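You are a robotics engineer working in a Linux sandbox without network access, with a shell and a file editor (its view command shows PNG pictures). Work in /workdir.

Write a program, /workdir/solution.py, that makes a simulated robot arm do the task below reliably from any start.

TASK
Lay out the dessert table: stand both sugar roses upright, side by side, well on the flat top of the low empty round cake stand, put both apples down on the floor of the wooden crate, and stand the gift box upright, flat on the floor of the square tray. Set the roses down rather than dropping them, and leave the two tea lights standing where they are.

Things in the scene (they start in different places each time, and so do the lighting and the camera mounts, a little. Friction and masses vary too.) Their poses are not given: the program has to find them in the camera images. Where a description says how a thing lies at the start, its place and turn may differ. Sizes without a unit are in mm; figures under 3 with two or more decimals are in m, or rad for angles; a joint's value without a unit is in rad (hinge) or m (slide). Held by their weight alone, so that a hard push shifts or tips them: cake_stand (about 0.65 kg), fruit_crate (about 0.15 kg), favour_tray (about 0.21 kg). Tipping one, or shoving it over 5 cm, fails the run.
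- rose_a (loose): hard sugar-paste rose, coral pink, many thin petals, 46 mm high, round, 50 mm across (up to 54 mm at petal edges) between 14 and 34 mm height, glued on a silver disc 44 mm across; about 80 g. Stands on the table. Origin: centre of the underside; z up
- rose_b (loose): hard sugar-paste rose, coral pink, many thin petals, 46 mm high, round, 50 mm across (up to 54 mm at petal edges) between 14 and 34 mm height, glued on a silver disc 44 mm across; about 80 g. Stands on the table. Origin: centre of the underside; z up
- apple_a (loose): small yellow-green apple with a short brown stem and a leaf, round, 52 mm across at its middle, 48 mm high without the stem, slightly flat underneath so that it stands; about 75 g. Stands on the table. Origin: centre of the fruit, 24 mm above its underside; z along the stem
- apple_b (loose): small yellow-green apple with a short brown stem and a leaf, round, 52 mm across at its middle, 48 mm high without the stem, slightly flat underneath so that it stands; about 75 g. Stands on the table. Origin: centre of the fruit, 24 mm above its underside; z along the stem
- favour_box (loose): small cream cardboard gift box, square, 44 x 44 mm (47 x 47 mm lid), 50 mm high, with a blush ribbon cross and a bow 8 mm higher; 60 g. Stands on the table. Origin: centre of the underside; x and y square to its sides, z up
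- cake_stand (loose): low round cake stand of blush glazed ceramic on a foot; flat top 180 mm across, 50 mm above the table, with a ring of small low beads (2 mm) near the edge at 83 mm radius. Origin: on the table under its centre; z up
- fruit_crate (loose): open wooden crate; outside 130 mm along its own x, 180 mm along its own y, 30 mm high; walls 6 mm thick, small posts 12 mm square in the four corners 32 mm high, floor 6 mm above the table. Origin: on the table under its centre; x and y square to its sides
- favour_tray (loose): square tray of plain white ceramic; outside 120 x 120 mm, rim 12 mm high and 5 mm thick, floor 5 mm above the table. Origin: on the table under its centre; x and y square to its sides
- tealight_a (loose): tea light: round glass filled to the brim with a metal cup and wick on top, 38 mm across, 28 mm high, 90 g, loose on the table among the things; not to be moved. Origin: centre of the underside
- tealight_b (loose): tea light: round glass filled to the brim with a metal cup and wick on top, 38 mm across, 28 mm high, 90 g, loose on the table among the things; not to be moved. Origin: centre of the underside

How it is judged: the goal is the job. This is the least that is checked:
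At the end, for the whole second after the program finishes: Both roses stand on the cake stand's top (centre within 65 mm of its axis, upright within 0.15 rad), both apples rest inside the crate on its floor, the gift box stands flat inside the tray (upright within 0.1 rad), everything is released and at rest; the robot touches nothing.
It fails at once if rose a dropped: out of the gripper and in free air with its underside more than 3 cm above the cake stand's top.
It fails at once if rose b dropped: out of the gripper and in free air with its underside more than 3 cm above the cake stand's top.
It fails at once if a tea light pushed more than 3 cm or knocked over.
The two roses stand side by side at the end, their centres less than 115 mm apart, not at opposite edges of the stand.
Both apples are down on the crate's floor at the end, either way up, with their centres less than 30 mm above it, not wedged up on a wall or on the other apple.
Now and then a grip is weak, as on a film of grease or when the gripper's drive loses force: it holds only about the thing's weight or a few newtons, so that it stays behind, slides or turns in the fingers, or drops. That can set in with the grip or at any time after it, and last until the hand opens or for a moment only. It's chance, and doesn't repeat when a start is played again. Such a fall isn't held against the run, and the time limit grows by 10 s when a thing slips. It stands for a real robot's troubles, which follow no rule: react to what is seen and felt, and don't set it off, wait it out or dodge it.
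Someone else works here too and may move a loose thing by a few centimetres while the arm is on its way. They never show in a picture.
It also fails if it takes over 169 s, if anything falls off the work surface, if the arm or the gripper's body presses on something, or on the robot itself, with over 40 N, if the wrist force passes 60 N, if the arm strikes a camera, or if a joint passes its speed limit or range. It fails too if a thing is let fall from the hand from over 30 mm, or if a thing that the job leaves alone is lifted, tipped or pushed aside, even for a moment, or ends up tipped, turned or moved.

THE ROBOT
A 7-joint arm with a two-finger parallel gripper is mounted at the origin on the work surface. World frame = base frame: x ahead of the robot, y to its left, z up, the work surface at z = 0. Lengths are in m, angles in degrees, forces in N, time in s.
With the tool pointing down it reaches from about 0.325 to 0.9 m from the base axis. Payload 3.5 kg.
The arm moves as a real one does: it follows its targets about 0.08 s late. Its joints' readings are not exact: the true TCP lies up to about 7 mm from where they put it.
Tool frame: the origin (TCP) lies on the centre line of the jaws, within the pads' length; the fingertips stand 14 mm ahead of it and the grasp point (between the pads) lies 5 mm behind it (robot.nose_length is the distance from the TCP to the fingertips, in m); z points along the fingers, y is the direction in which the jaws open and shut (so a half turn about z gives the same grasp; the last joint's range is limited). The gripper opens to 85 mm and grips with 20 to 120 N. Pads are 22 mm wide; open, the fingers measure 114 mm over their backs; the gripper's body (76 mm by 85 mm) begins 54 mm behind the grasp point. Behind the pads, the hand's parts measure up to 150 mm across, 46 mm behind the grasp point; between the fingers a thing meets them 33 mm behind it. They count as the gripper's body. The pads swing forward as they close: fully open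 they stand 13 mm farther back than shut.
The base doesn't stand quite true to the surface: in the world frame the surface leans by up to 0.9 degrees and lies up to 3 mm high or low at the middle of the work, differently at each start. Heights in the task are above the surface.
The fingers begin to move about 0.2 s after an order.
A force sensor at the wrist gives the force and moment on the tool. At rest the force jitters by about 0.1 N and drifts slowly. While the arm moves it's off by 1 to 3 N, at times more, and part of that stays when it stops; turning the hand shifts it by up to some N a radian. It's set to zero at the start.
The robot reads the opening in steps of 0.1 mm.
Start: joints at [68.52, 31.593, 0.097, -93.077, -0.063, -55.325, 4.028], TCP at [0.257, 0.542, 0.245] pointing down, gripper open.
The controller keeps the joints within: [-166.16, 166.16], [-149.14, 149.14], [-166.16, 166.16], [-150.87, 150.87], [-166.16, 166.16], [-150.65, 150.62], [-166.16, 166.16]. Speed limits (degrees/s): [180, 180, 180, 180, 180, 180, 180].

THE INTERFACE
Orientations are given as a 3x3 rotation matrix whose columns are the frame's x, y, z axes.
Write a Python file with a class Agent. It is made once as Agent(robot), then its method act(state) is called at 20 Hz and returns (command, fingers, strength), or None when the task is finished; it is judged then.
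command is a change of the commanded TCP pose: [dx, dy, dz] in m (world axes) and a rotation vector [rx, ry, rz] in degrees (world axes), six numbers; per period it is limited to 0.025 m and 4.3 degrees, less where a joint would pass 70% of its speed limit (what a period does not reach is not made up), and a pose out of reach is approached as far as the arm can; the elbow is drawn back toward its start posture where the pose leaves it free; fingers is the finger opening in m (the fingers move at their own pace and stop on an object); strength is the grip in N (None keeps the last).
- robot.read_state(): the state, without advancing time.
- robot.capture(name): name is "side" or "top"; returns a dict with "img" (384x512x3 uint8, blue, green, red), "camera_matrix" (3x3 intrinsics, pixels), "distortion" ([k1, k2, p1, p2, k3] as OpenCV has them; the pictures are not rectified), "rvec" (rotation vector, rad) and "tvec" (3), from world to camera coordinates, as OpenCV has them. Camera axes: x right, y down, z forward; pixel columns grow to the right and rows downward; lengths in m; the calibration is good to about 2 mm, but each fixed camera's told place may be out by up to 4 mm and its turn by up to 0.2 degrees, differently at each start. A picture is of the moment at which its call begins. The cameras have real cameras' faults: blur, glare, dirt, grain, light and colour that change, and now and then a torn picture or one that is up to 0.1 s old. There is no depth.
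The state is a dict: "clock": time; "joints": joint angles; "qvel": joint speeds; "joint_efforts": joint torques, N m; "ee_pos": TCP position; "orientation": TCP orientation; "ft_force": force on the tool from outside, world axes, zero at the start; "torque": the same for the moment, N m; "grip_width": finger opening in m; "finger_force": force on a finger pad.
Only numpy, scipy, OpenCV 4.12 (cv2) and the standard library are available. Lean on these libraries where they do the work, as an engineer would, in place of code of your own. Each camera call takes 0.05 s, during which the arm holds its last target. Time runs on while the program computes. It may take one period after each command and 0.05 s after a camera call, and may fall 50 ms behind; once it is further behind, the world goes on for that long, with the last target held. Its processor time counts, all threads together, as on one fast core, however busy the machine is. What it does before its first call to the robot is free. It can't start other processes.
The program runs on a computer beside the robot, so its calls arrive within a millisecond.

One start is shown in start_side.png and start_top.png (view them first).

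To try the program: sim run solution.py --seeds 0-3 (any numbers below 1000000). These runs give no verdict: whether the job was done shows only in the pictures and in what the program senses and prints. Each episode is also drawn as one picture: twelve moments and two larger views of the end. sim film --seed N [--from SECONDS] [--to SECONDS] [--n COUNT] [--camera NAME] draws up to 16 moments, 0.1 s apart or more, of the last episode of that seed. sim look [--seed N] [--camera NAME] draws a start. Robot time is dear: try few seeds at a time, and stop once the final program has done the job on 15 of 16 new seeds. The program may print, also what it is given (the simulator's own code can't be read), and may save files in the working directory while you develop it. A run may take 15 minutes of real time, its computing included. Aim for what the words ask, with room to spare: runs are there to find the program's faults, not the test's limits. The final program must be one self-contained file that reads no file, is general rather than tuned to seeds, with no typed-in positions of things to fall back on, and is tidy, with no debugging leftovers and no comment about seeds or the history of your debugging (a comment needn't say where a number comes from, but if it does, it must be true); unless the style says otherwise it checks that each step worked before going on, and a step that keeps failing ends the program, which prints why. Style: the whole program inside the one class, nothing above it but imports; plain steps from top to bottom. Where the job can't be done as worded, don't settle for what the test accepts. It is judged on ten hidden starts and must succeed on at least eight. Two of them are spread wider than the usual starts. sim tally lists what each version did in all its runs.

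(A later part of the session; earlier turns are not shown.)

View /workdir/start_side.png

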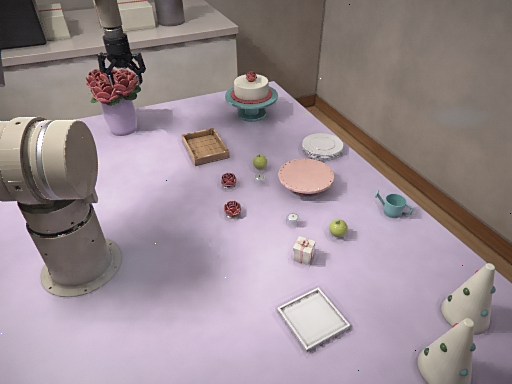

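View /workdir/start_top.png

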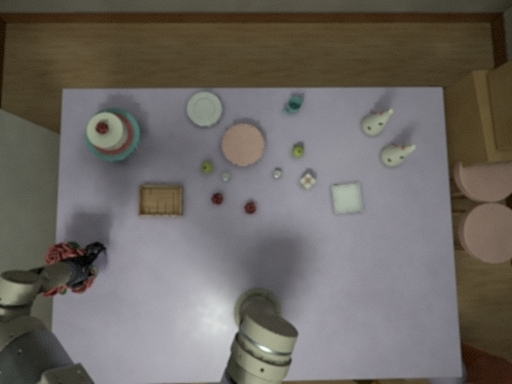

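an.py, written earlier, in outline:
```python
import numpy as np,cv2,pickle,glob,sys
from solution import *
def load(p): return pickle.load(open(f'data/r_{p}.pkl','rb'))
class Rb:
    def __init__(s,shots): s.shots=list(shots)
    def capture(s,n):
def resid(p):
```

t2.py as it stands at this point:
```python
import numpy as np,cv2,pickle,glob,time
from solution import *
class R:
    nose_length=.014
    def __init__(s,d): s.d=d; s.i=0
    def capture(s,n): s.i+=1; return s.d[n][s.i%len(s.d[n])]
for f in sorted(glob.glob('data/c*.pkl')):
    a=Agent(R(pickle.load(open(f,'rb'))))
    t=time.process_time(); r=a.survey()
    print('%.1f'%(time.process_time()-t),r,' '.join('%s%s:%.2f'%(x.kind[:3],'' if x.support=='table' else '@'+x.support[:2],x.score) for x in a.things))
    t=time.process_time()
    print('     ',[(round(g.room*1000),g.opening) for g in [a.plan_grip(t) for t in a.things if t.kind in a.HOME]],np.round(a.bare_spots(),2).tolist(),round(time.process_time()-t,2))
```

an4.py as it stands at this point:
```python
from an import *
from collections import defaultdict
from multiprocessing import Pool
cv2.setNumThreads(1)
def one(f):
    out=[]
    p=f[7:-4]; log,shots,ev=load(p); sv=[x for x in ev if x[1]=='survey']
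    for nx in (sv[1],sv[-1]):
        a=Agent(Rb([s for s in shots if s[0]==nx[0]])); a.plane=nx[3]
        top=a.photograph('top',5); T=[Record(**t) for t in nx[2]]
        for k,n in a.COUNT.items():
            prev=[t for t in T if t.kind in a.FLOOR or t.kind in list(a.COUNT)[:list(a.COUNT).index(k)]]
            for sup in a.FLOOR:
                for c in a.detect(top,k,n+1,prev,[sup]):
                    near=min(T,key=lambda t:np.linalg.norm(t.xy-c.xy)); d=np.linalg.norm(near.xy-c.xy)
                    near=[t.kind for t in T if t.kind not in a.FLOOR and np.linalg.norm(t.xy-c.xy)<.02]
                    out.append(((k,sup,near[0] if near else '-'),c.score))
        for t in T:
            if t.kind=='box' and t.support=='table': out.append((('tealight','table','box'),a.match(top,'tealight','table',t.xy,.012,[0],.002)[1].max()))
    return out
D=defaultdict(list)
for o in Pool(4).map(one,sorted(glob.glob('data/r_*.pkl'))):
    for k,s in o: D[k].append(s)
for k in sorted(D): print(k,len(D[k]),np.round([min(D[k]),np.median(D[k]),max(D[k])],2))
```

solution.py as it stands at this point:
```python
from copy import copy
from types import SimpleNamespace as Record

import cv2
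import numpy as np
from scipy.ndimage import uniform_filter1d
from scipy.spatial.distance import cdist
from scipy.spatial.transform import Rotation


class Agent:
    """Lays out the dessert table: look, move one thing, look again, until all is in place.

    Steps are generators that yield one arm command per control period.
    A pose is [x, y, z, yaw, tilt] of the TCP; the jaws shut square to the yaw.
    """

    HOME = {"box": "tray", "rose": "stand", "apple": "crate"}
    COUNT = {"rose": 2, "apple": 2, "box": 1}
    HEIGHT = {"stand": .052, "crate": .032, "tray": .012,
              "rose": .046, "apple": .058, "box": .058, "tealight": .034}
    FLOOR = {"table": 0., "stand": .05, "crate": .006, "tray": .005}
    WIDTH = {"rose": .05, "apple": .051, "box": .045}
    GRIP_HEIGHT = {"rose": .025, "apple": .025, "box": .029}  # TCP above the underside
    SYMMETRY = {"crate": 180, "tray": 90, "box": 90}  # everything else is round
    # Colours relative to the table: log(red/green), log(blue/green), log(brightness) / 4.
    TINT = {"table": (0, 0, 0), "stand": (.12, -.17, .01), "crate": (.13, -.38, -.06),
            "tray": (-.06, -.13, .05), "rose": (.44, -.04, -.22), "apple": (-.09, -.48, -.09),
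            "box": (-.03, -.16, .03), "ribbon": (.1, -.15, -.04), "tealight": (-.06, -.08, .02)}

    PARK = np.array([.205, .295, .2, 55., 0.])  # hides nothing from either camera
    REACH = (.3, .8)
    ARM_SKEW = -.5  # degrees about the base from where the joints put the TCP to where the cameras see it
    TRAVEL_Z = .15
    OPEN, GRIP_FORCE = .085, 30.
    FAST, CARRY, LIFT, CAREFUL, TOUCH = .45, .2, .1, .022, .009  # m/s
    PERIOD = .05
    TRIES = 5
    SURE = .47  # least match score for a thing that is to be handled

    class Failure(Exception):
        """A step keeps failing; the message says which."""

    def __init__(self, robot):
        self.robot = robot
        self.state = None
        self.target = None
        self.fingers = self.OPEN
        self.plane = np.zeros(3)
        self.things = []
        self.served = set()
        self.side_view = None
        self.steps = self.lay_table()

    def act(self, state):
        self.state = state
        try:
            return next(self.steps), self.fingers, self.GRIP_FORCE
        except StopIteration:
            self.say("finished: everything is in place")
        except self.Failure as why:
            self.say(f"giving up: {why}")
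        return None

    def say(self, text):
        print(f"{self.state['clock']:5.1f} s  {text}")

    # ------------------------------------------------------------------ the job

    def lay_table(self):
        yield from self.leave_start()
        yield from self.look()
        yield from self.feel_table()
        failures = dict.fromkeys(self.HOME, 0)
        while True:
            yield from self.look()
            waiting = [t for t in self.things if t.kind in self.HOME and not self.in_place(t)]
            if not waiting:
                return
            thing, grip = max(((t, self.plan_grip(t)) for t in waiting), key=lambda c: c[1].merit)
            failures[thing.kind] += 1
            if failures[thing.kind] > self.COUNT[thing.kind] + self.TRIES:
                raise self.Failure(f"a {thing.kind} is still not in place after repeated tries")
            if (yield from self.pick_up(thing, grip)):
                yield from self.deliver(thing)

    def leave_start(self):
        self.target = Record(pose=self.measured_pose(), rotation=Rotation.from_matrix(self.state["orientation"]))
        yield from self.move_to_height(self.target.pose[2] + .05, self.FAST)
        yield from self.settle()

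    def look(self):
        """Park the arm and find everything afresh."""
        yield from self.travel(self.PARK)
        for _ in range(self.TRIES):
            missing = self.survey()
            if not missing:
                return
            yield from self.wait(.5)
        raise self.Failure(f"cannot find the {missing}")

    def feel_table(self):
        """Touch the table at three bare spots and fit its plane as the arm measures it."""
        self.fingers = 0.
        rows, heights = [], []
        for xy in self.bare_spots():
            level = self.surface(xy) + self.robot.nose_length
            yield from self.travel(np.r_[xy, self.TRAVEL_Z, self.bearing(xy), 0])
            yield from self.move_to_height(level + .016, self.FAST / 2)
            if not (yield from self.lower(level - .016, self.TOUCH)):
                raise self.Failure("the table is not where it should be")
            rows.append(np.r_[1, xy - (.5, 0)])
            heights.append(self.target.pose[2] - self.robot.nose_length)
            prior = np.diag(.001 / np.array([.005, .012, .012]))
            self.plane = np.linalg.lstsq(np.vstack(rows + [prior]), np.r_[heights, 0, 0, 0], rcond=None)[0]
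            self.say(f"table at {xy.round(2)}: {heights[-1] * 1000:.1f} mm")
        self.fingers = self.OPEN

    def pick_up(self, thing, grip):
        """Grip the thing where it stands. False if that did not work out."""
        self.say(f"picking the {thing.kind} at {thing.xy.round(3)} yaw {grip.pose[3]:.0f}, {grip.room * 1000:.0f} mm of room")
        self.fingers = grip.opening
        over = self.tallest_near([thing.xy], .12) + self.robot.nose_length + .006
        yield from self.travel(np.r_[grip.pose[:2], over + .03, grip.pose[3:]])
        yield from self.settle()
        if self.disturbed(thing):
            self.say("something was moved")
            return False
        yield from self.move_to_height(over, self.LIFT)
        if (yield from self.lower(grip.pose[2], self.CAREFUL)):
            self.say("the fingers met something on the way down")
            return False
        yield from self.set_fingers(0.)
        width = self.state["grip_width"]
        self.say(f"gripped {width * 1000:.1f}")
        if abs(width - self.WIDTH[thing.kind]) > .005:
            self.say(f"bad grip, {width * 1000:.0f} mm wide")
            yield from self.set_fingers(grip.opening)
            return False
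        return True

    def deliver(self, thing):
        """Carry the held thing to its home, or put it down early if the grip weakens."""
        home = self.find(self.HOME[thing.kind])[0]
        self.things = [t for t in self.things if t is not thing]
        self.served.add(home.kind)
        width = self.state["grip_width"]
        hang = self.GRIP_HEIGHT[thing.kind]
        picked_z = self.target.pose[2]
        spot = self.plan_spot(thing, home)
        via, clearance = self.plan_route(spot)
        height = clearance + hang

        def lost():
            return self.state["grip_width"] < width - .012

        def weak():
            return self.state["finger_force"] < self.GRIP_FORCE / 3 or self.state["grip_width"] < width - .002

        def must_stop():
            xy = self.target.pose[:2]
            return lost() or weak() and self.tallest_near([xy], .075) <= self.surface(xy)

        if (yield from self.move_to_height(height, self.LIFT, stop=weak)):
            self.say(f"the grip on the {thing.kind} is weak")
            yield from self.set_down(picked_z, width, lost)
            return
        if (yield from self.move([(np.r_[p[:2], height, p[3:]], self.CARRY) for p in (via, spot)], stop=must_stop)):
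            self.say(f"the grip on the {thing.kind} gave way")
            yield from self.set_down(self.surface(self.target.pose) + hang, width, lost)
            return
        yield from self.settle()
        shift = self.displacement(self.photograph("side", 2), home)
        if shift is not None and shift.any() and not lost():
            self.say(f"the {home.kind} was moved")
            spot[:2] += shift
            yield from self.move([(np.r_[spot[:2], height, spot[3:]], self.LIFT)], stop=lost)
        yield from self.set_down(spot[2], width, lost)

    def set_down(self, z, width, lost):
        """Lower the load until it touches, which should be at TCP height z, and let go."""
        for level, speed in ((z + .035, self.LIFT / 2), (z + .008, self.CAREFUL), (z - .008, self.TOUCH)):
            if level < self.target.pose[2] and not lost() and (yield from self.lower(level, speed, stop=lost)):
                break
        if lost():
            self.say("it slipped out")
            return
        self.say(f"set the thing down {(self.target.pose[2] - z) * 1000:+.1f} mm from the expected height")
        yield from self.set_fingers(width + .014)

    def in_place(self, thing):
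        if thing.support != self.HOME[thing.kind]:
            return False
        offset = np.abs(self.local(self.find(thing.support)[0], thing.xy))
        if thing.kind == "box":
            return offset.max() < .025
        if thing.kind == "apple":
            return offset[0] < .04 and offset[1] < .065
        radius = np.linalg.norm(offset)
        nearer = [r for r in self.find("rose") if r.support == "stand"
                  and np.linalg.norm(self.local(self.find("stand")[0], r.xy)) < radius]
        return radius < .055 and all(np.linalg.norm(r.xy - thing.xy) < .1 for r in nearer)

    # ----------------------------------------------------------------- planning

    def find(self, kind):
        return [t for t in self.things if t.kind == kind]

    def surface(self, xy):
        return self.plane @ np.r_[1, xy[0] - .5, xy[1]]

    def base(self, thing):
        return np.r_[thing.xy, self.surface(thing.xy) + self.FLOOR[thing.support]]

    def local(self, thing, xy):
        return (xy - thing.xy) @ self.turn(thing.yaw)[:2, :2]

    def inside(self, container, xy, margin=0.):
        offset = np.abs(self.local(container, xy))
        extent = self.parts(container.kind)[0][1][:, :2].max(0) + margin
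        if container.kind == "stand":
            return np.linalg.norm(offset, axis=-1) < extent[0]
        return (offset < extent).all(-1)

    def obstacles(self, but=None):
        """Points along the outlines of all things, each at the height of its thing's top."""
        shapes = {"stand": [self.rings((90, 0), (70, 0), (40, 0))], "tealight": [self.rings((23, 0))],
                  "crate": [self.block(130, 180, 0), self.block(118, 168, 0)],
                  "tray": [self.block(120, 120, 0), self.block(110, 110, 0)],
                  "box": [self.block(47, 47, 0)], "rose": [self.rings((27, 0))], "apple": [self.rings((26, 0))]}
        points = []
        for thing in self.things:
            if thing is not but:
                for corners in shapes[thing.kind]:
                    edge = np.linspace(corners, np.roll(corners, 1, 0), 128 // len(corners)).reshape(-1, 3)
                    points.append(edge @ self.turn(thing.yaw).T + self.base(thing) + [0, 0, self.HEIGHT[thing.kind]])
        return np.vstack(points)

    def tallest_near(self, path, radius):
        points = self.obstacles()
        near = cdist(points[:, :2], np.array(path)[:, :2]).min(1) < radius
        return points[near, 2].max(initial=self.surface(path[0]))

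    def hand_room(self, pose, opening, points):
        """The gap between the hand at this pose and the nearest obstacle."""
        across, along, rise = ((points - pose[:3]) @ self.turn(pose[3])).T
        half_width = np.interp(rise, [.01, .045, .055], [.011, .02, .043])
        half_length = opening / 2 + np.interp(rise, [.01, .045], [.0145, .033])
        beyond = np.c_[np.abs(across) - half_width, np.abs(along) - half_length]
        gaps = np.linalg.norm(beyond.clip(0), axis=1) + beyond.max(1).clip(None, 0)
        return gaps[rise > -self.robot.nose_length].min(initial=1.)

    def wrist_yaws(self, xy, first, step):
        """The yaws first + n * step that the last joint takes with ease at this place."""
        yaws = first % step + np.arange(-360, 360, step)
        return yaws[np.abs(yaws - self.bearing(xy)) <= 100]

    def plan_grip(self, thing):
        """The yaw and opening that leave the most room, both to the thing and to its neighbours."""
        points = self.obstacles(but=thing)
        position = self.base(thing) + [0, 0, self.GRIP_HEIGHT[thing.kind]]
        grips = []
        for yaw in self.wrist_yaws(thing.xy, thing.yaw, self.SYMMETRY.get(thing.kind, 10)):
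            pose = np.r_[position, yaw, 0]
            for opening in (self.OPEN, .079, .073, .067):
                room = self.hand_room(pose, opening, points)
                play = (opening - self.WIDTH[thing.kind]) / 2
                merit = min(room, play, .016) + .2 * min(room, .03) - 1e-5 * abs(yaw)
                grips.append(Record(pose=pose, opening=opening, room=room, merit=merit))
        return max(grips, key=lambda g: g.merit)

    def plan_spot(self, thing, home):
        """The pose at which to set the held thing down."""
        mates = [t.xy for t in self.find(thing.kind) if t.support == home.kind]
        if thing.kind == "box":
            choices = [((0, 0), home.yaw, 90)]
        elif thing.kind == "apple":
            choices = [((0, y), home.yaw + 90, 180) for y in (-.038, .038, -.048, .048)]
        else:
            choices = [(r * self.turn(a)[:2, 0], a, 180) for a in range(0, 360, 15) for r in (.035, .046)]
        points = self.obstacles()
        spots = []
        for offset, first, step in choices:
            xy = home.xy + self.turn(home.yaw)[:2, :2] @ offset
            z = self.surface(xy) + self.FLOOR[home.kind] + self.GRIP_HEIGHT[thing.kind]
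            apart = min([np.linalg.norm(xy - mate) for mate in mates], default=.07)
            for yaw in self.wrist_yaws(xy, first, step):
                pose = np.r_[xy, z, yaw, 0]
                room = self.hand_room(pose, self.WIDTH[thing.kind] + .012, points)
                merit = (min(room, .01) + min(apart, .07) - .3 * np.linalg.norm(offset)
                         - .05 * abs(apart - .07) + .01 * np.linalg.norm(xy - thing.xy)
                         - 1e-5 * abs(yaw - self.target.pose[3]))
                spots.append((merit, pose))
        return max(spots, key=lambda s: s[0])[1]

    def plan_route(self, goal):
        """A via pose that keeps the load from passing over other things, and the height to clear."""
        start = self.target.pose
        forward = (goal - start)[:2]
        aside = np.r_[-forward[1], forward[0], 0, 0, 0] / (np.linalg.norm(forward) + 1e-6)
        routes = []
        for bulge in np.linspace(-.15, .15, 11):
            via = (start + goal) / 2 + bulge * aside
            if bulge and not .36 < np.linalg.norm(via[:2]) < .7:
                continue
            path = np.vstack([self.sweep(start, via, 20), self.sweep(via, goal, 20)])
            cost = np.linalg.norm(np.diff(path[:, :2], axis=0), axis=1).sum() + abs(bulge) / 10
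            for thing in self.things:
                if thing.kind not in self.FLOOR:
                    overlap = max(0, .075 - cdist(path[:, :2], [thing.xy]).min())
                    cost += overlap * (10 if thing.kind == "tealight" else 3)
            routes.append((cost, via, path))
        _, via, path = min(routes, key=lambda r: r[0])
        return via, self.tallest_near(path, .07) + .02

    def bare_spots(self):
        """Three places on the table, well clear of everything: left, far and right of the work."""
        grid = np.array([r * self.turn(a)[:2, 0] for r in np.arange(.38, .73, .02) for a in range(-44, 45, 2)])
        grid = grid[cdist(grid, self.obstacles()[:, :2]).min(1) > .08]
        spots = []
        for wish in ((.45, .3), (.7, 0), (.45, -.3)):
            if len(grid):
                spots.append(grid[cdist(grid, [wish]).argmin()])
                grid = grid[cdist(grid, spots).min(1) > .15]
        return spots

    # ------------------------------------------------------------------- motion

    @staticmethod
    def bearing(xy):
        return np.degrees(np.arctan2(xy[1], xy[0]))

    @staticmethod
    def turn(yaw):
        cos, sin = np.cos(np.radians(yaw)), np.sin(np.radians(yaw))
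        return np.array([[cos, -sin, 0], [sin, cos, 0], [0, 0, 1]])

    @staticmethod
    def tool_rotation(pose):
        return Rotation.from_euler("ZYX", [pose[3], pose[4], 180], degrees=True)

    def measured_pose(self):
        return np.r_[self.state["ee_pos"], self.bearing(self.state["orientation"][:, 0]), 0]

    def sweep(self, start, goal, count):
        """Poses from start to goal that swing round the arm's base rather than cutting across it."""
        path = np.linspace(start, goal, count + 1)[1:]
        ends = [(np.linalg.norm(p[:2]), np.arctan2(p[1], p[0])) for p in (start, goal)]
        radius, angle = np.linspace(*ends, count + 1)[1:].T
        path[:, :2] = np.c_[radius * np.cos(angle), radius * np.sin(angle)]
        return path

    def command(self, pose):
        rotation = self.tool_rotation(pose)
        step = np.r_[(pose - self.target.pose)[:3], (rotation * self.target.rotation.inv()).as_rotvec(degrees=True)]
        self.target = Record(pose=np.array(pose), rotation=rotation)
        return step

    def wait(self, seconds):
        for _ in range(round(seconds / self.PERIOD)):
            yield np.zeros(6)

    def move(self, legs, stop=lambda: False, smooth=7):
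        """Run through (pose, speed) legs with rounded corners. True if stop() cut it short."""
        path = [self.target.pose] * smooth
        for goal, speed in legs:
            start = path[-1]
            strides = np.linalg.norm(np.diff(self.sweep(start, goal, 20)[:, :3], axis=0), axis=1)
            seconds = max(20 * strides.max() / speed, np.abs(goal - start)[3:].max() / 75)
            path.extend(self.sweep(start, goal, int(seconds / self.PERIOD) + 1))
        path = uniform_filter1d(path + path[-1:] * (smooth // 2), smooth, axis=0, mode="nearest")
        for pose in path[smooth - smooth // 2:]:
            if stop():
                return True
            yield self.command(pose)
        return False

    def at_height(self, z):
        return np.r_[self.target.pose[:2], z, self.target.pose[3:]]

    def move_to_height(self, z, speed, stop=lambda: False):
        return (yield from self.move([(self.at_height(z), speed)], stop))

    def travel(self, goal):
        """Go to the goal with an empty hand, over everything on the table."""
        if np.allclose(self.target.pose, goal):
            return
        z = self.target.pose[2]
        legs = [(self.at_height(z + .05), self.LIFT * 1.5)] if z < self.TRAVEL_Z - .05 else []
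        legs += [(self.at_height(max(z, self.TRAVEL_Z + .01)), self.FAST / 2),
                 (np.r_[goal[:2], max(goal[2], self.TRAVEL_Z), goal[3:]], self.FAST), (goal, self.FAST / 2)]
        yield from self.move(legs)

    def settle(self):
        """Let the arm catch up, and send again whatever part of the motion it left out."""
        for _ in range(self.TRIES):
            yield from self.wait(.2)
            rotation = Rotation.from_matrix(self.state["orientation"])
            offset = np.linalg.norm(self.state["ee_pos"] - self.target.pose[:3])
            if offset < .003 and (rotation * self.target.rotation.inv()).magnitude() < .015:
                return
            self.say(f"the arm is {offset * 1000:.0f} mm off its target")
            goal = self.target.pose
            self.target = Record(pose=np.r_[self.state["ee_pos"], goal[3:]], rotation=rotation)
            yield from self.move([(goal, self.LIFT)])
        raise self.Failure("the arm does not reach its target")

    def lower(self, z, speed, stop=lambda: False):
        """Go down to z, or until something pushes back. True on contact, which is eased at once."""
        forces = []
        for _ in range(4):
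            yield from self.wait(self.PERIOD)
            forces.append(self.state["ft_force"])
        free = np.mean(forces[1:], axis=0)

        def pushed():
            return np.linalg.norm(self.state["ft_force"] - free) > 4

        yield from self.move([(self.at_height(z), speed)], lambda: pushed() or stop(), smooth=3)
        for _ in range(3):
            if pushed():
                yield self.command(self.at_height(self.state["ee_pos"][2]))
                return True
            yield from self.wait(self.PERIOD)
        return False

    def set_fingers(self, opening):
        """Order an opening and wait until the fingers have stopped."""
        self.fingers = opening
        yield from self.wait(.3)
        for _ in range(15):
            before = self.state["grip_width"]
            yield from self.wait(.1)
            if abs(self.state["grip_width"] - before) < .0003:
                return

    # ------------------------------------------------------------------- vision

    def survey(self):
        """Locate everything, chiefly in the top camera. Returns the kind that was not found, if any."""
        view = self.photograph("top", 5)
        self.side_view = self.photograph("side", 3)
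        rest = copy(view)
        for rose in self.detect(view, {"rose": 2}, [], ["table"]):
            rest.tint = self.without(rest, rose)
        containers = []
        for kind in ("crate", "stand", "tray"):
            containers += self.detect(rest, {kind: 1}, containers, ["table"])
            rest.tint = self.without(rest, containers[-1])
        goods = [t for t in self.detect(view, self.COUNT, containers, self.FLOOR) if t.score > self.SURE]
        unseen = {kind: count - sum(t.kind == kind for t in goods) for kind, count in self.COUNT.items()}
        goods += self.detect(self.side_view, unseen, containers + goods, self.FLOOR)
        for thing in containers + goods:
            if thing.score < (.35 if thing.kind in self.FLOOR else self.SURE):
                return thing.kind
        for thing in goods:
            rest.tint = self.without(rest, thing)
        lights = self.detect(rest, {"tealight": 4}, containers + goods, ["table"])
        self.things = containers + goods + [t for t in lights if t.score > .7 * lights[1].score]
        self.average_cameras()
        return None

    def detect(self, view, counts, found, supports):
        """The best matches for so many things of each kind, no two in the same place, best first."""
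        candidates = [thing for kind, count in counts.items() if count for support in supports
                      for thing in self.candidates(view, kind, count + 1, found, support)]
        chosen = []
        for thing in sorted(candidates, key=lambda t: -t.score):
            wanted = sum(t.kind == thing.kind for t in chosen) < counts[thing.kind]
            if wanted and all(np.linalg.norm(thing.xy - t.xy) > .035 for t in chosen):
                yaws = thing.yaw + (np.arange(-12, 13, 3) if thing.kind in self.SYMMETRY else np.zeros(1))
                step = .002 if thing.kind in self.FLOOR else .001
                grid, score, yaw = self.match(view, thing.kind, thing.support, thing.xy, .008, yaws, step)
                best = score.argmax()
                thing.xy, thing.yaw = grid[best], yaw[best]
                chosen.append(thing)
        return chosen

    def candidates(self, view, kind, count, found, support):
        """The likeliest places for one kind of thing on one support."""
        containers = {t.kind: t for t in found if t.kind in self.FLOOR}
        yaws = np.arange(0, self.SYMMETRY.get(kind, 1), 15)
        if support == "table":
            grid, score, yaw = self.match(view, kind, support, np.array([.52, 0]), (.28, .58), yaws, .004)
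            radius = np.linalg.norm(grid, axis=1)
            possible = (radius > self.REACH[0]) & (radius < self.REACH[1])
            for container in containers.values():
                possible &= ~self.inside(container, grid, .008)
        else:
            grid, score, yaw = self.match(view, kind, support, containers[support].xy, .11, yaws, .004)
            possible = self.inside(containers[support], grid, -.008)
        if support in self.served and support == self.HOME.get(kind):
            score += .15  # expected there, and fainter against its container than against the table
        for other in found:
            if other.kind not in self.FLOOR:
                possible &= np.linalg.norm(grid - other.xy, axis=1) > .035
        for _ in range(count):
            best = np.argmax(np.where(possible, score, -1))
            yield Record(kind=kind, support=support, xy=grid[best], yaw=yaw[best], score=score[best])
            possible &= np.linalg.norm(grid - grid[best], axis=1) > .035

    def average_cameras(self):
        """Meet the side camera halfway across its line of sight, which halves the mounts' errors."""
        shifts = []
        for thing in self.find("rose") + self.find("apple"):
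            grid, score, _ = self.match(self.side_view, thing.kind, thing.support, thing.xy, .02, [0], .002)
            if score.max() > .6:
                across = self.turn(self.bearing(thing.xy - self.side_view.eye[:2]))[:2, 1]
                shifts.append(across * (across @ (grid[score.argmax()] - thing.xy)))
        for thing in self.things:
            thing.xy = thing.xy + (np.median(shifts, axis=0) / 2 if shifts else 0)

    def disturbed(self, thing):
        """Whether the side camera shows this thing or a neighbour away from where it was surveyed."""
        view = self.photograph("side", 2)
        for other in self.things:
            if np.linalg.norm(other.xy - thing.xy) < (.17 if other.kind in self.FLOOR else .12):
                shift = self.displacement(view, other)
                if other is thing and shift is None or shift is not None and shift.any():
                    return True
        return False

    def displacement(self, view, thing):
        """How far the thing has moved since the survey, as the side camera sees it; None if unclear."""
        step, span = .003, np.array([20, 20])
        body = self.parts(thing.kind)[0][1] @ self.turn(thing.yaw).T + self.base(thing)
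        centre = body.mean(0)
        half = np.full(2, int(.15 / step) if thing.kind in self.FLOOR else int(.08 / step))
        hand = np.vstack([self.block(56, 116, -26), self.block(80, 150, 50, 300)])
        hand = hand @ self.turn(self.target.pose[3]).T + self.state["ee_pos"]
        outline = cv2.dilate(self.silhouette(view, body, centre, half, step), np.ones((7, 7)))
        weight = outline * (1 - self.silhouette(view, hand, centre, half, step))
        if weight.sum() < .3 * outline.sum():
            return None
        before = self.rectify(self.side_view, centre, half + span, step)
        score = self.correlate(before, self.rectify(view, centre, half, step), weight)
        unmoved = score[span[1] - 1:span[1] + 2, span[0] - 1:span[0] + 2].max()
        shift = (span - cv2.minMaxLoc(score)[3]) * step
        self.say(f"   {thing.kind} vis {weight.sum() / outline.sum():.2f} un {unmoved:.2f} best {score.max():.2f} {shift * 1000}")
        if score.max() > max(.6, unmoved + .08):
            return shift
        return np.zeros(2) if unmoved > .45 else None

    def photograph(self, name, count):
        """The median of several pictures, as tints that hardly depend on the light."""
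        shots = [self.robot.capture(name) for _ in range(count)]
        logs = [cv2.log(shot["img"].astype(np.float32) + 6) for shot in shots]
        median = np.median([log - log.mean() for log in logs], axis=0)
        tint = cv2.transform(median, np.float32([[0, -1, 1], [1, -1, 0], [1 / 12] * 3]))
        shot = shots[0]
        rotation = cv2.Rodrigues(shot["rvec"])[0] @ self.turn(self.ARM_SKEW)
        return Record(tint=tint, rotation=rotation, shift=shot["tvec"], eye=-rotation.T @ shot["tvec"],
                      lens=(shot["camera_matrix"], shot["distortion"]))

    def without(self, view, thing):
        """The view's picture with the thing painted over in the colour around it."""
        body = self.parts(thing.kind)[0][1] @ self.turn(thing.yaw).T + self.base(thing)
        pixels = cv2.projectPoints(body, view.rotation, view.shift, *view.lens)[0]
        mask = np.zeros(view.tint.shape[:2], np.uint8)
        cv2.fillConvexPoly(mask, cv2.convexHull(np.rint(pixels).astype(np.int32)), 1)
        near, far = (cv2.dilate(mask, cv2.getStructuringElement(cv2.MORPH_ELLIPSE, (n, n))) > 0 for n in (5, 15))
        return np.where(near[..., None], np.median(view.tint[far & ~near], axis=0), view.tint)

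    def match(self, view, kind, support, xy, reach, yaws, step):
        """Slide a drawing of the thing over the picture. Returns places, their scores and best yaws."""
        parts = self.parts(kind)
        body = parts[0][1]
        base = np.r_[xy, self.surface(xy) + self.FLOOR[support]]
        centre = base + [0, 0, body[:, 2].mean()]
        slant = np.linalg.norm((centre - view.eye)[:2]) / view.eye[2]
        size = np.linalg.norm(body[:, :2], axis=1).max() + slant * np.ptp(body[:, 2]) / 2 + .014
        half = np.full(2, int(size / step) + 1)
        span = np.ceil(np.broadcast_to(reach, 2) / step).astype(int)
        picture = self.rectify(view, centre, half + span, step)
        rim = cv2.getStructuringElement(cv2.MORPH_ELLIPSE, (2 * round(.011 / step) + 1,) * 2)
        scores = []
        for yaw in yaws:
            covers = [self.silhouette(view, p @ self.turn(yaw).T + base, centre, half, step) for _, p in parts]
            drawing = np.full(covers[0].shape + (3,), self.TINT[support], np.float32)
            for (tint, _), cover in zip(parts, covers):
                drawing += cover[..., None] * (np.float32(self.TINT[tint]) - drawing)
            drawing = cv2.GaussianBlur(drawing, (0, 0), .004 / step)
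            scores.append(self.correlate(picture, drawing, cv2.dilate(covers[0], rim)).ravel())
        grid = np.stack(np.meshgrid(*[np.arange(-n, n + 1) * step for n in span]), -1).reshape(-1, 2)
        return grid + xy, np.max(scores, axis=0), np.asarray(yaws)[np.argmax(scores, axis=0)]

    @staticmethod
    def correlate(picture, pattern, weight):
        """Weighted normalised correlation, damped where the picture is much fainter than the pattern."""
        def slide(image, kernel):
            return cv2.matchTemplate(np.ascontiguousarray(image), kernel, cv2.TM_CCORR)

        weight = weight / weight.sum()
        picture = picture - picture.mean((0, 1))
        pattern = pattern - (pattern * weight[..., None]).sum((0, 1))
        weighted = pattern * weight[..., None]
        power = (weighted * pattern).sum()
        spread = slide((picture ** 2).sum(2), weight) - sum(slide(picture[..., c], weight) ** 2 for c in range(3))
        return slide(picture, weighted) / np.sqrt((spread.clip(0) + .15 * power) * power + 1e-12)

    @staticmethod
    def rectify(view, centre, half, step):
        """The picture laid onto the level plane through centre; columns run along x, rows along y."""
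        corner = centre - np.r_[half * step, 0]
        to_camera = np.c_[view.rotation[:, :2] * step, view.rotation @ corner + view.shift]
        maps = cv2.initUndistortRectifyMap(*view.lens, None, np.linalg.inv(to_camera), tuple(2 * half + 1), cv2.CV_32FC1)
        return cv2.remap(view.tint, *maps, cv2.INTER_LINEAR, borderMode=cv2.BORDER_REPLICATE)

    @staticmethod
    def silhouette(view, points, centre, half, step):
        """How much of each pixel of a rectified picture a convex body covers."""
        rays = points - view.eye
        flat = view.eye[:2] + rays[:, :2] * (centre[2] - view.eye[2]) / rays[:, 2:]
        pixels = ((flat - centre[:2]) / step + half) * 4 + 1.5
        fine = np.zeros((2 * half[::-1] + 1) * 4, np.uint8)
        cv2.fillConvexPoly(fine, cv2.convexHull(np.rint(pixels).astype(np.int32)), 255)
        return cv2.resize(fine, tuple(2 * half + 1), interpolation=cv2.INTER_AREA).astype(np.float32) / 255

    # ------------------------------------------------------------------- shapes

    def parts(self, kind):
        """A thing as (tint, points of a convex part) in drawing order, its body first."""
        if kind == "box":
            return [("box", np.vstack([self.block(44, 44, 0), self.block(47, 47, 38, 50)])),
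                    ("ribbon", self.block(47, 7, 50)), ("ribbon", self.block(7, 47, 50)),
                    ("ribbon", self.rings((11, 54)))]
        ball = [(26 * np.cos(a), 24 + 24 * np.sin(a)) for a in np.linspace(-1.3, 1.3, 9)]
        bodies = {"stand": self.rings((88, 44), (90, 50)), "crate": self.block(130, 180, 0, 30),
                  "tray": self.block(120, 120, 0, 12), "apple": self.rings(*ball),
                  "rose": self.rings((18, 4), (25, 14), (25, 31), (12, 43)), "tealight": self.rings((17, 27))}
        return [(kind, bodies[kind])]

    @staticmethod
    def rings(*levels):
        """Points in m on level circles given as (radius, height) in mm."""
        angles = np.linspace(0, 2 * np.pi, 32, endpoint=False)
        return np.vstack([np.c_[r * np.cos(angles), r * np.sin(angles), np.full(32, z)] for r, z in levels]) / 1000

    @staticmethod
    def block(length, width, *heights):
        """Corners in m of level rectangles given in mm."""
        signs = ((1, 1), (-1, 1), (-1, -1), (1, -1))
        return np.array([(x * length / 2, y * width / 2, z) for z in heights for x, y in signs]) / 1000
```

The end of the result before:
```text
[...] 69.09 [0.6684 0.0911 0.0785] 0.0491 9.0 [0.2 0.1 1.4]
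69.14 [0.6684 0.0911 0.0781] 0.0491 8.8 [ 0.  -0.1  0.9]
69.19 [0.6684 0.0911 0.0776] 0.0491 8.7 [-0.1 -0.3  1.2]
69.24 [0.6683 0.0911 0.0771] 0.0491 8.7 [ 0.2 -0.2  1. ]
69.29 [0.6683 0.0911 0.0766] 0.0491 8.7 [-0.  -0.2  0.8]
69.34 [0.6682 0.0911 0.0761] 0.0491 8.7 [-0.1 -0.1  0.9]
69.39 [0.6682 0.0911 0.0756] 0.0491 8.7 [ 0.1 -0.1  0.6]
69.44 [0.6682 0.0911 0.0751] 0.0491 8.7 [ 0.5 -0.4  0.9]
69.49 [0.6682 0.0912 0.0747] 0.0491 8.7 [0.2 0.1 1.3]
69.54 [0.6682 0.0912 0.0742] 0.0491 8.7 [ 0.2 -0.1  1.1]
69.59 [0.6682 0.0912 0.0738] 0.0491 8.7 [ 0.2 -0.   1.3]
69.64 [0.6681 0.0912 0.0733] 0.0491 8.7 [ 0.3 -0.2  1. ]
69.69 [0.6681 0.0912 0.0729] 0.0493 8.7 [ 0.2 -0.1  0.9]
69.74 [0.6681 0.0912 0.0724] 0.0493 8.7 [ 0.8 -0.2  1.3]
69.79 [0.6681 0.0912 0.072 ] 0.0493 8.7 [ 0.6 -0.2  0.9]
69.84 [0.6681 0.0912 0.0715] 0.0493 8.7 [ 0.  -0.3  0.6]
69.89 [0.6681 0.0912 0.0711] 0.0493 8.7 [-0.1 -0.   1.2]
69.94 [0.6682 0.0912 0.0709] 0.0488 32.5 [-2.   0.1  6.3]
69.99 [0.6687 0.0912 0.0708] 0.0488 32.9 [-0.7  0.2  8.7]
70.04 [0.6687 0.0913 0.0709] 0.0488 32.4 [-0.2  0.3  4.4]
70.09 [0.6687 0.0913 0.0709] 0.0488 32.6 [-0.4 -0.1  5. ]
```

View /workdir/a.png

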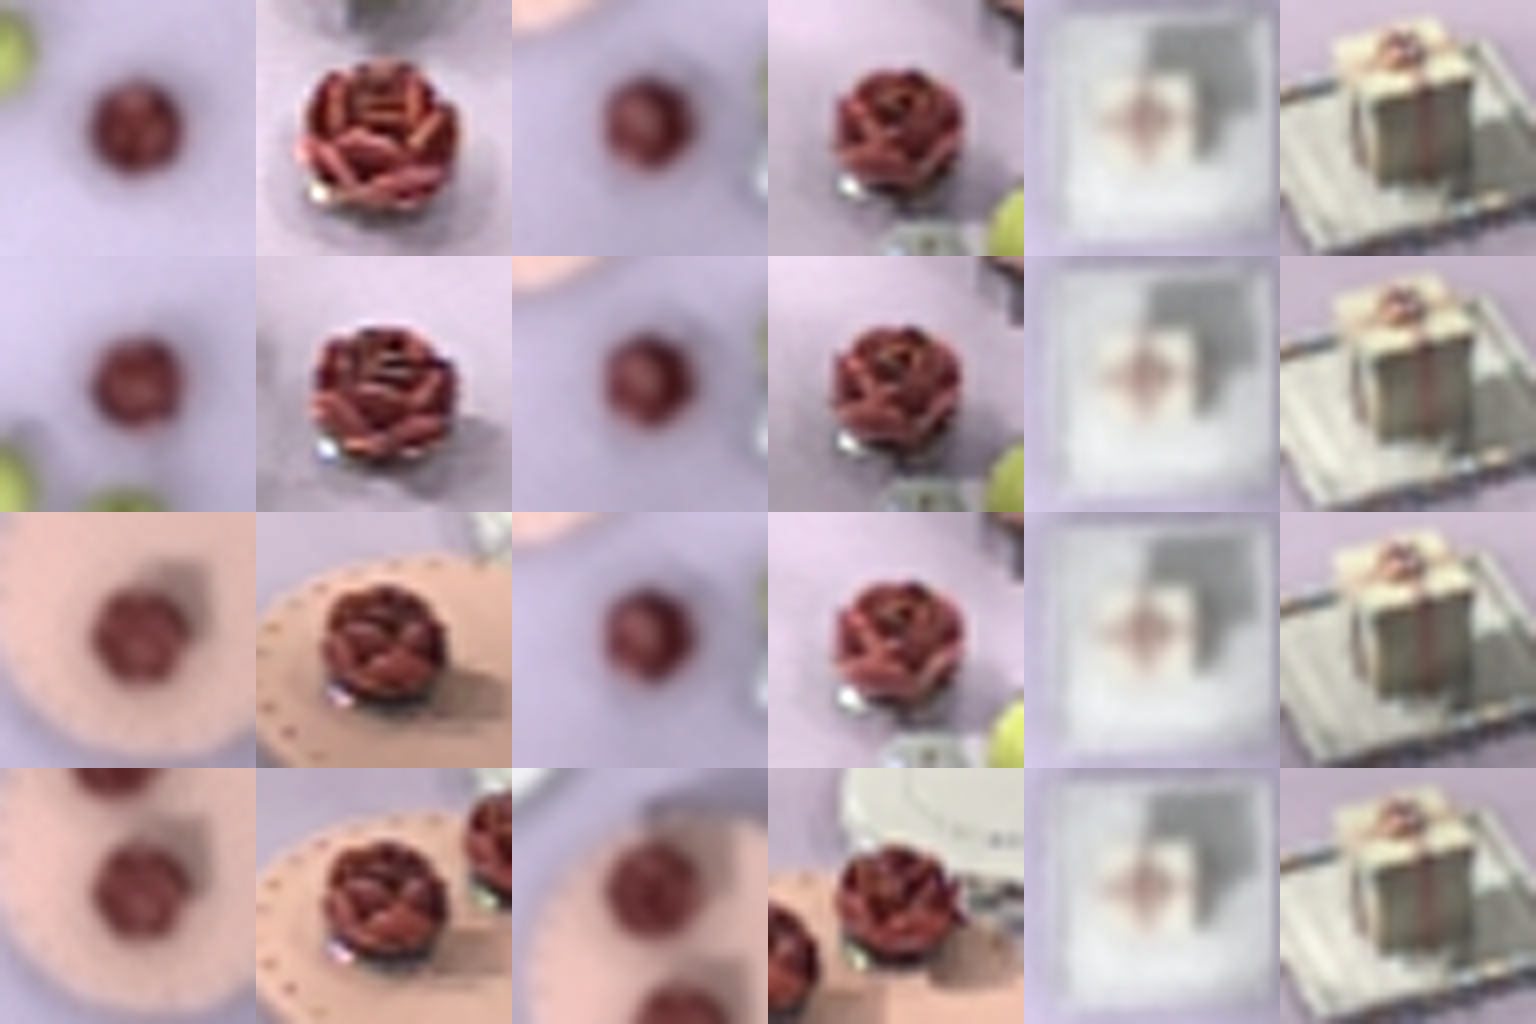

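```bash
cd /workdir; python3 - <<'E'
from an import *
for f in sorted(glob.glob('data/r_*.pkl')):
    log,shots,ev=load(f[7:-4]); F=np.array([s['ft_force'] for s in log if s['ee_pos'][2]>.092]); print(np.sort(np.linalg.norm(F,axis=1))[-3:].round(1),end=' ')
s=open('solution.py').read()
def rep(a,b,n=1):
    global s
    assert s.count(a)==n,(a,s.count(a))
    s=s.replace(a,b)
def between(a,b,new):
    global s
    i=s.index(a); j=s.index(b,i); s=s[:i]+new+s[j:]
rep('[x, y, z, yaw, tilt] of the TCP; the jaws shut square to the yaw.','[x, y, z, yaw] of the TCP, pointing down; the jaws shut square to the yaw.')
rep('[.205, .295, .2, 55., 0.]','[.175, .315, .2, 60.]')
rep('REACH = (.3, .8)','REACH = (.3, .85)')
rep('np.array([.52, 0]), (.28, .58)','np.array([.54, 0]), (.31, .6)')
rep('SURE = .47','SURE = .42')
rep('self.bearing(xy), 0])','self.bearing(xy)])')
rep('np.r_[position, yaw, 0]','np.r_[position, yaw]')
rep('np.r_[xy, z, yaw, 0]','np.r_[xy, z, yaw]')
rep('forward[0], 0, 0, 0]','forward[0], 0, 0]')
rep('Rotation.from_euler("ZYX", [pose[3], pose[4], 180], degrees=True)','Rotation.from_euler("ZX", [pose[3], 180], degrees=True)')
rep('''        rotation = self.tool_rotation(pose)
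''','''        rotation = Rotation.from_euler("ZX", [pose[3], 180], degrees=True)
''')
between('    @staticmethod\n    def tool_rotation','    def sweep','')
rep('np.abs(goal - start)[3:].max() / 75','abs(goal[3] - start[3]) / self.SPIN')
rep('''    PERIOD = .05
''','''    SPIN = 75.  # degrees/s
    PERIOD = .05
''')
rep('''        self.plane = np.zeros(3)
        self.things = []
        self.served = set()
        self.side_view = None
''','''        self.held_width = None
        self.free_force = np.zeros(3)  # the wrist's reading when it last hung free
        self.plane = np.zeros(3)  # the table's height and slopes
        self.things = []
        self.served = set()  # containers that something has been carried to
        self.side_view = None
        self.alarms = 0  # approaches broken off in a row
''')
between('    def lay_table','    def look','''    def lay_table(self):
        yield from self.leave_start()
        yield from self.look()
        yield from self.feel_table()
        tries_left = {kind: count + self.TRIES for kind, count in self.COUNT.items()}
        while True:
            yield from self.look()
            waiting = [t for t in self.things if t.kind in self.HOME and not self.in_place(t)]
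            if not waiting:
                return
            thing, grip = max(((t, self.plan_grip(t)) for t in waiting), key=lambda pair: pair[1].merit)
            if not tries_left[thing.kind]:
                raise self.Failure(f"the {thing.kind} is still not in place after repeated tries")
            tries_left[thing.kind] -= 1
            if (yield from self.pick_up(thing, grip)):
                yield from self.deliver(thing)

    def leave_start(self):
        orientation = self.state["orientation"]
        pose = np.r_[self.state["ee_pos"], self.bearing(orientation[:, 0])]
        self.target = Record(pose=pose, rotation=Rotation.from_matrix(orientation))
        yield from self.move_to_height(pose[2] + .05, self.FAST)
        yield from self.settle()

''')
rep('''            self.say(f"table at {xy.round(2)}: {heights[-1] * 1000:.1f} mm")
''','')
between('    def pick_up','    # ----------------------------------------------------------------- planning','''    def pick_up(self, thing, grip):
        """Grip the thing where it stands. False if that did not work out."""
        self.say(f"picking the {thing.kind} at {thing.xy.round(3)}")
        self.fingers = grip.opening
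        over = self.tallest_near([thing.xy], .12) + self.robot.nose_length + .006
        yield from self.travel(self.at_height(over + .025, grip.pose))
        self.free_force = self.state["ft_force"]
        yield from self.settle()
        self.free_force = self.state["ft_force"]
        if self.alarms < 2 and self.disturbed(thing):
            self.alarms += 1
            self.say("something has been moved; looking again")
            return False
        self.alarms = 0
        yield from self.move_to_height(over, self.LIFT)
        if (yield from self.lower(grip.pose[2], self.CAREFUL)):
            self.say("the fingers met something on the way down")
            return False
        yield from self.set_fingers(0.)
        self.held_width = self.state["grip_width"]
        if abs(self.held_width - self.WIDTH[thing.kind]) > .005 or self.grip_is_weak():
            self.say(f"bad grip: {self.held_width * 1000:.0f} mm, {self.state['finger_force']:.0f} N")
            yield from self.set_fingers(grip.opening)
            return False
        return True

    def deliver(self, thing):
        """Carry the held thing to its home, or put it down early if the grip gives way."""
        home = self.find(self.HOME[thing.kind])[0]
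        self.things = [t for t in self.things if t is not thing]
        self.served.add(home.kind)
        hang = self.GRIP_HEIGHT[thing.kind]
        spot = self.plan_spot(thing, home)
        via, clearance = self.plan_route(spot)
        height = clearance + hang

        if (yield from self.move_to_height(height, self.LIFT, stop=self.grip_is_weak)):
            self.say("the grip gave way while lifting")
            yield from self.set_down(self.base(thing)[2] + hang)
            return
        if (yield from self.carry([via, spot], height, stop=self.grip_is_weak)):
            self.say("the grip gave way while carrying")
            here = self.target.pose[:2]
            if self.load_is_lost() or self.tallest_near([here], .06) <= self.surface(here):
                yield from self.set_down(self.surface(here) + hang)
                return
            height += .025  # no room below, and the load may hang lower now
            yield from self.move_to_height(height, self.LIFT, stop=self.load_is_lost)
            yield from self.carry([spot], height, stop=self.load_is_lost)
        if not self.load_is_lost():
            yield from self.settle()
            shift = self.displacement(self.photograph("side", 2), home)
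            if shift is not None and shift.any():
                self.say(f"the {home.kind} has been moved")
                spot[:2] += shift
                yield from self.carry([spot], height, stop=self.load_is_lost)
        yield from self.set_down(spot[2])

    def set_down(self, z):
        """Lower the load until it touches, which should be at TCP height z, and let go."""
        stages = ((z + .035, self.LIFT / 2), (z + .008, self.CAREFUL), (self.surface(self.target.pose), self.TOUCH))
        for level, speed in stages:
            if level < self.target.pose[2] and not self.load_is_lost():
                if (yield from self.lower(level, speed, stop=self.load_is_lost)):
                    self.say(f"set down {(self.target.pose[2] - z) * 1000:+.0f} mm from the expected height")
                    yield from self.set_fingers(self.held_width + .014)
                    return
        if not self.load_is_lost():
            raise self.Failure("felt nothing to set the load down on")
        self.say("the load slipped out")

    def load_is_lost(self):
        return self.state["grip_width"] < self.held_width - .012

    def grip_is_weak(self):
        return self.state["finger_force"] < self.GRIP_FORCE / 2 or self.state["grip_width"] < self.held_width - .002

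    def bumped(self):
        return np.linalg.norm(self.state["ft_force"] - self.free_force) > 10

    def in_place(self, thing):
        if thing.support != self.HOME[thing.kind]:
            return False
        home = self.find(thing.support)[0]
        offset = np.abs(self.local(home, thing.xy))
        if thing.kind == "box":
            return offset.max() < .025
        if thing.kind == "apple":
            return offset[0] < .04 and offset[1] < .065
        radius = np.linalg.norm(offset)
        mate = next(rose for rose in self.find("rose") if rose is not thing)
        if mate.support != "stand":
            return .02 < radius < .055  # off centre, so that the other one fits
        is_inner = radius < np.linalg.norm(mate.xy - home.xy)
        return radius < .055 and (is_inner or np.linalg.norm(mate.xy - thing.xy) < .1)

''')
rep('(-.038, .038, -.048, .048)','(-.038, .038, -.052, .052)')
between('    def at_height','    def travel','''    def at_height(self, z, pose=None):
        pose = self.target.pose if pose is None else pose
        return np.r_[pose[:2], z, pose[3]]

    def move_to_height(self, z, speed, stop=lambda: False):
        return (yield from self.move([(self.at_height(z), speed)], stop))

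    def carry(self, poses, z, stop):
        legs = [(self.at_height(z, pose), self.CARRY) for pose in poses]
        return (yield from self.move(legs, lambda: stop() or self.bumped()))

''')
rep('(np.r_[goal[:2], max(goal[2], self.TRAVEL_Z), goal[3:]], self.FAST)','(self.at_height(max(goal[2], self.TRAVEL_Z), goal), self.FAST)')
between('    def settle','    def lower','''    def settle(self):
        """Let the arm catch up, and send again whatever part of the motion it left out."""
        for _ in range(self.TRIES):
            yield from self.wait(.2)
            goal, rotation = self.target.pose, Rotation.from_matrix(self.state["orientation"])
            offset = np.linalg.norm(self.state["ee_pos"] - goal[:3])
            if self.bumped() or offset < .0035 and (rotation * self.target.rotation.inv()).magnitude() < .015:
                return
            self.target = Record(pose=np.r_[self.state["ee_pos"], goal[3]], rotation=rotation)
            yield from self.move([(goal, self.LIFT)], self.bumped)
        raise self.Failure("the arm does not reach its target")

''')
rep('''- free) > 4
''','''- free) > 4 or self.bumped()
''')
rep('''        lights = self.detect(rest, {"tealight": 4}, containers + goods, ["table"])
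        self.things = containers + goods + [t for t in lights if t.score > .7 * lights[1].score]
''','''        lights = self.detect(rest, {"tealight": 5}, containers + goods, ["table"])
        self.things = containers + goods + lights[:2] + [t for t in lights[2:] if t.score > .5]
''')
rep('''                possible &= ~self.inside(container, grid, .008)
''','''                possible &= ~self.inside(container, grid, .008)
            if kind in self.FLOOR and self.things:
                possible &= np.linalg.norm(grid - self.find(kind)[0].xy, axis=1) < .1
''')
between('        self.say(f"   {thing.kind} vis','        if score.max() > max(.6','')
rep('''        self.free_force = self.state["ft_force"]
        yield from self.settle()
        self.free_force = self.state["ft_force"]
''','''        yield from self.settle()
        self.free_force = self.state["ft_force"]
''')
open('solution.py','w').write(s)
E
sed -i 's/print(.*ground.*//' hook.py; python3 t2.py | grep -v '^  '; python3 an4.py 2>&1 | tail -3
```

```text
[4.1 4.3 4.3] [3.9 3.9 3.9] [4.3 4.4 4.7] [4.  4.5 4.9] [4.7 5.6 5.9] [4.  4.4 4.7] [3.7 4.2 4.8] [4.  4.3 4.7] [4.2 4.3 4.4] [4.  4.  4.1] [4.  4.  4.3] 1.6 None cra:0.67 sta:0.87 tra:0.85 app:0.88 app:0.88 ros:0.88 box:0.84 ros:0.66 tea:0.80 tea:0.79
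1.5 None cra:0.83 sta:0.86 tra:0.84 ros:0.89 app:0.89 app:0.88 ros:0.86 box:0.84 tea:0.89 tea:0.73
1.9 None cra:0.79 sta:0.74 tra:0.77 app:0.85 app:0.84 ros:0.79 ros:0.78 box:0.53 tea:0.72 tea:0.63
1.5 None cra:0.88 sta:0.58 tra:0.86 app:0.88 ros:0.86 app:0.83 box:0.81 ros:0.75 tea:0.79 tea:0.78
1.7 None cra:0.81 sta:0.79 tra:0.84 app:0.87 ros:0.86 ros:0.86 app:0.84 box:0.79 tea:0.70 tea:0.60
1.8 None cra:0.84 sta:0.84 tra:0.75 ros:0.89 app:0.88 app:0.86 ros:0.86 box:0.79 tea:0.65 tea:0.62
1.7 None cra:0.87 sta:0.86 tra:0.85 app:0.89 app:0.89 ros:0.88 ros:0.88 box:0.85 tea:0.90 tea:0.68
1.8 None cra:0.87 sta:0.86 tra:0.83 ros:0.88 ros:0.88 app:0.88 app:0.87 box:0.81 tea:0.71 tea:0.71
1.6 None cra:0.76 sta:0.76 tra:0.88 ros:0.88 ros:0.88 app:0.88 app:0.87 box:0.75 tea:0.72 tea:0.72
1.2 None cra:0.85 sta:0.83 tra:0.86 ros:0.90 app:0.89 ros:0.88 app:0.87 box:0.83 tea:0.87 tea:0.83
1.1 None cra:0.84 sta:0.80 tra:0.86 ros:0.88 ros:0.88 app:0.88 app:0.88 box:0.81 tea:0.76 tea:0.72
1.3 None cra:0.83 sta:0.86 tra:0.87 app:0.90 ros:0.90 ros:0.88 app:0.87 box:0.84 tea:0.83 tea:0.80
1.7 None cra:0.85 sta:0.71 tra:0.88 ros:0.89 ros:0.89 app:0.88 app:0.87 box:0.72 tea:0.78 tea:0.72
1.7 None cra:0.81 sta:0.85 tra:0.83 app:0.88 app:0.87 ros:0.86 ros:0.86 box:0.79 tea:0.69 tea:0.66
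1.6 None cra:0.85 sta:0.81 tra:0.81 app:0.88 app:0.88 ros:0.87 ros:0.87 box:0.77 tea:0.79 tea:0.76
    raise self._value
TypeError: Agent.detect() takes 5 positional arguments but 6 were given
```

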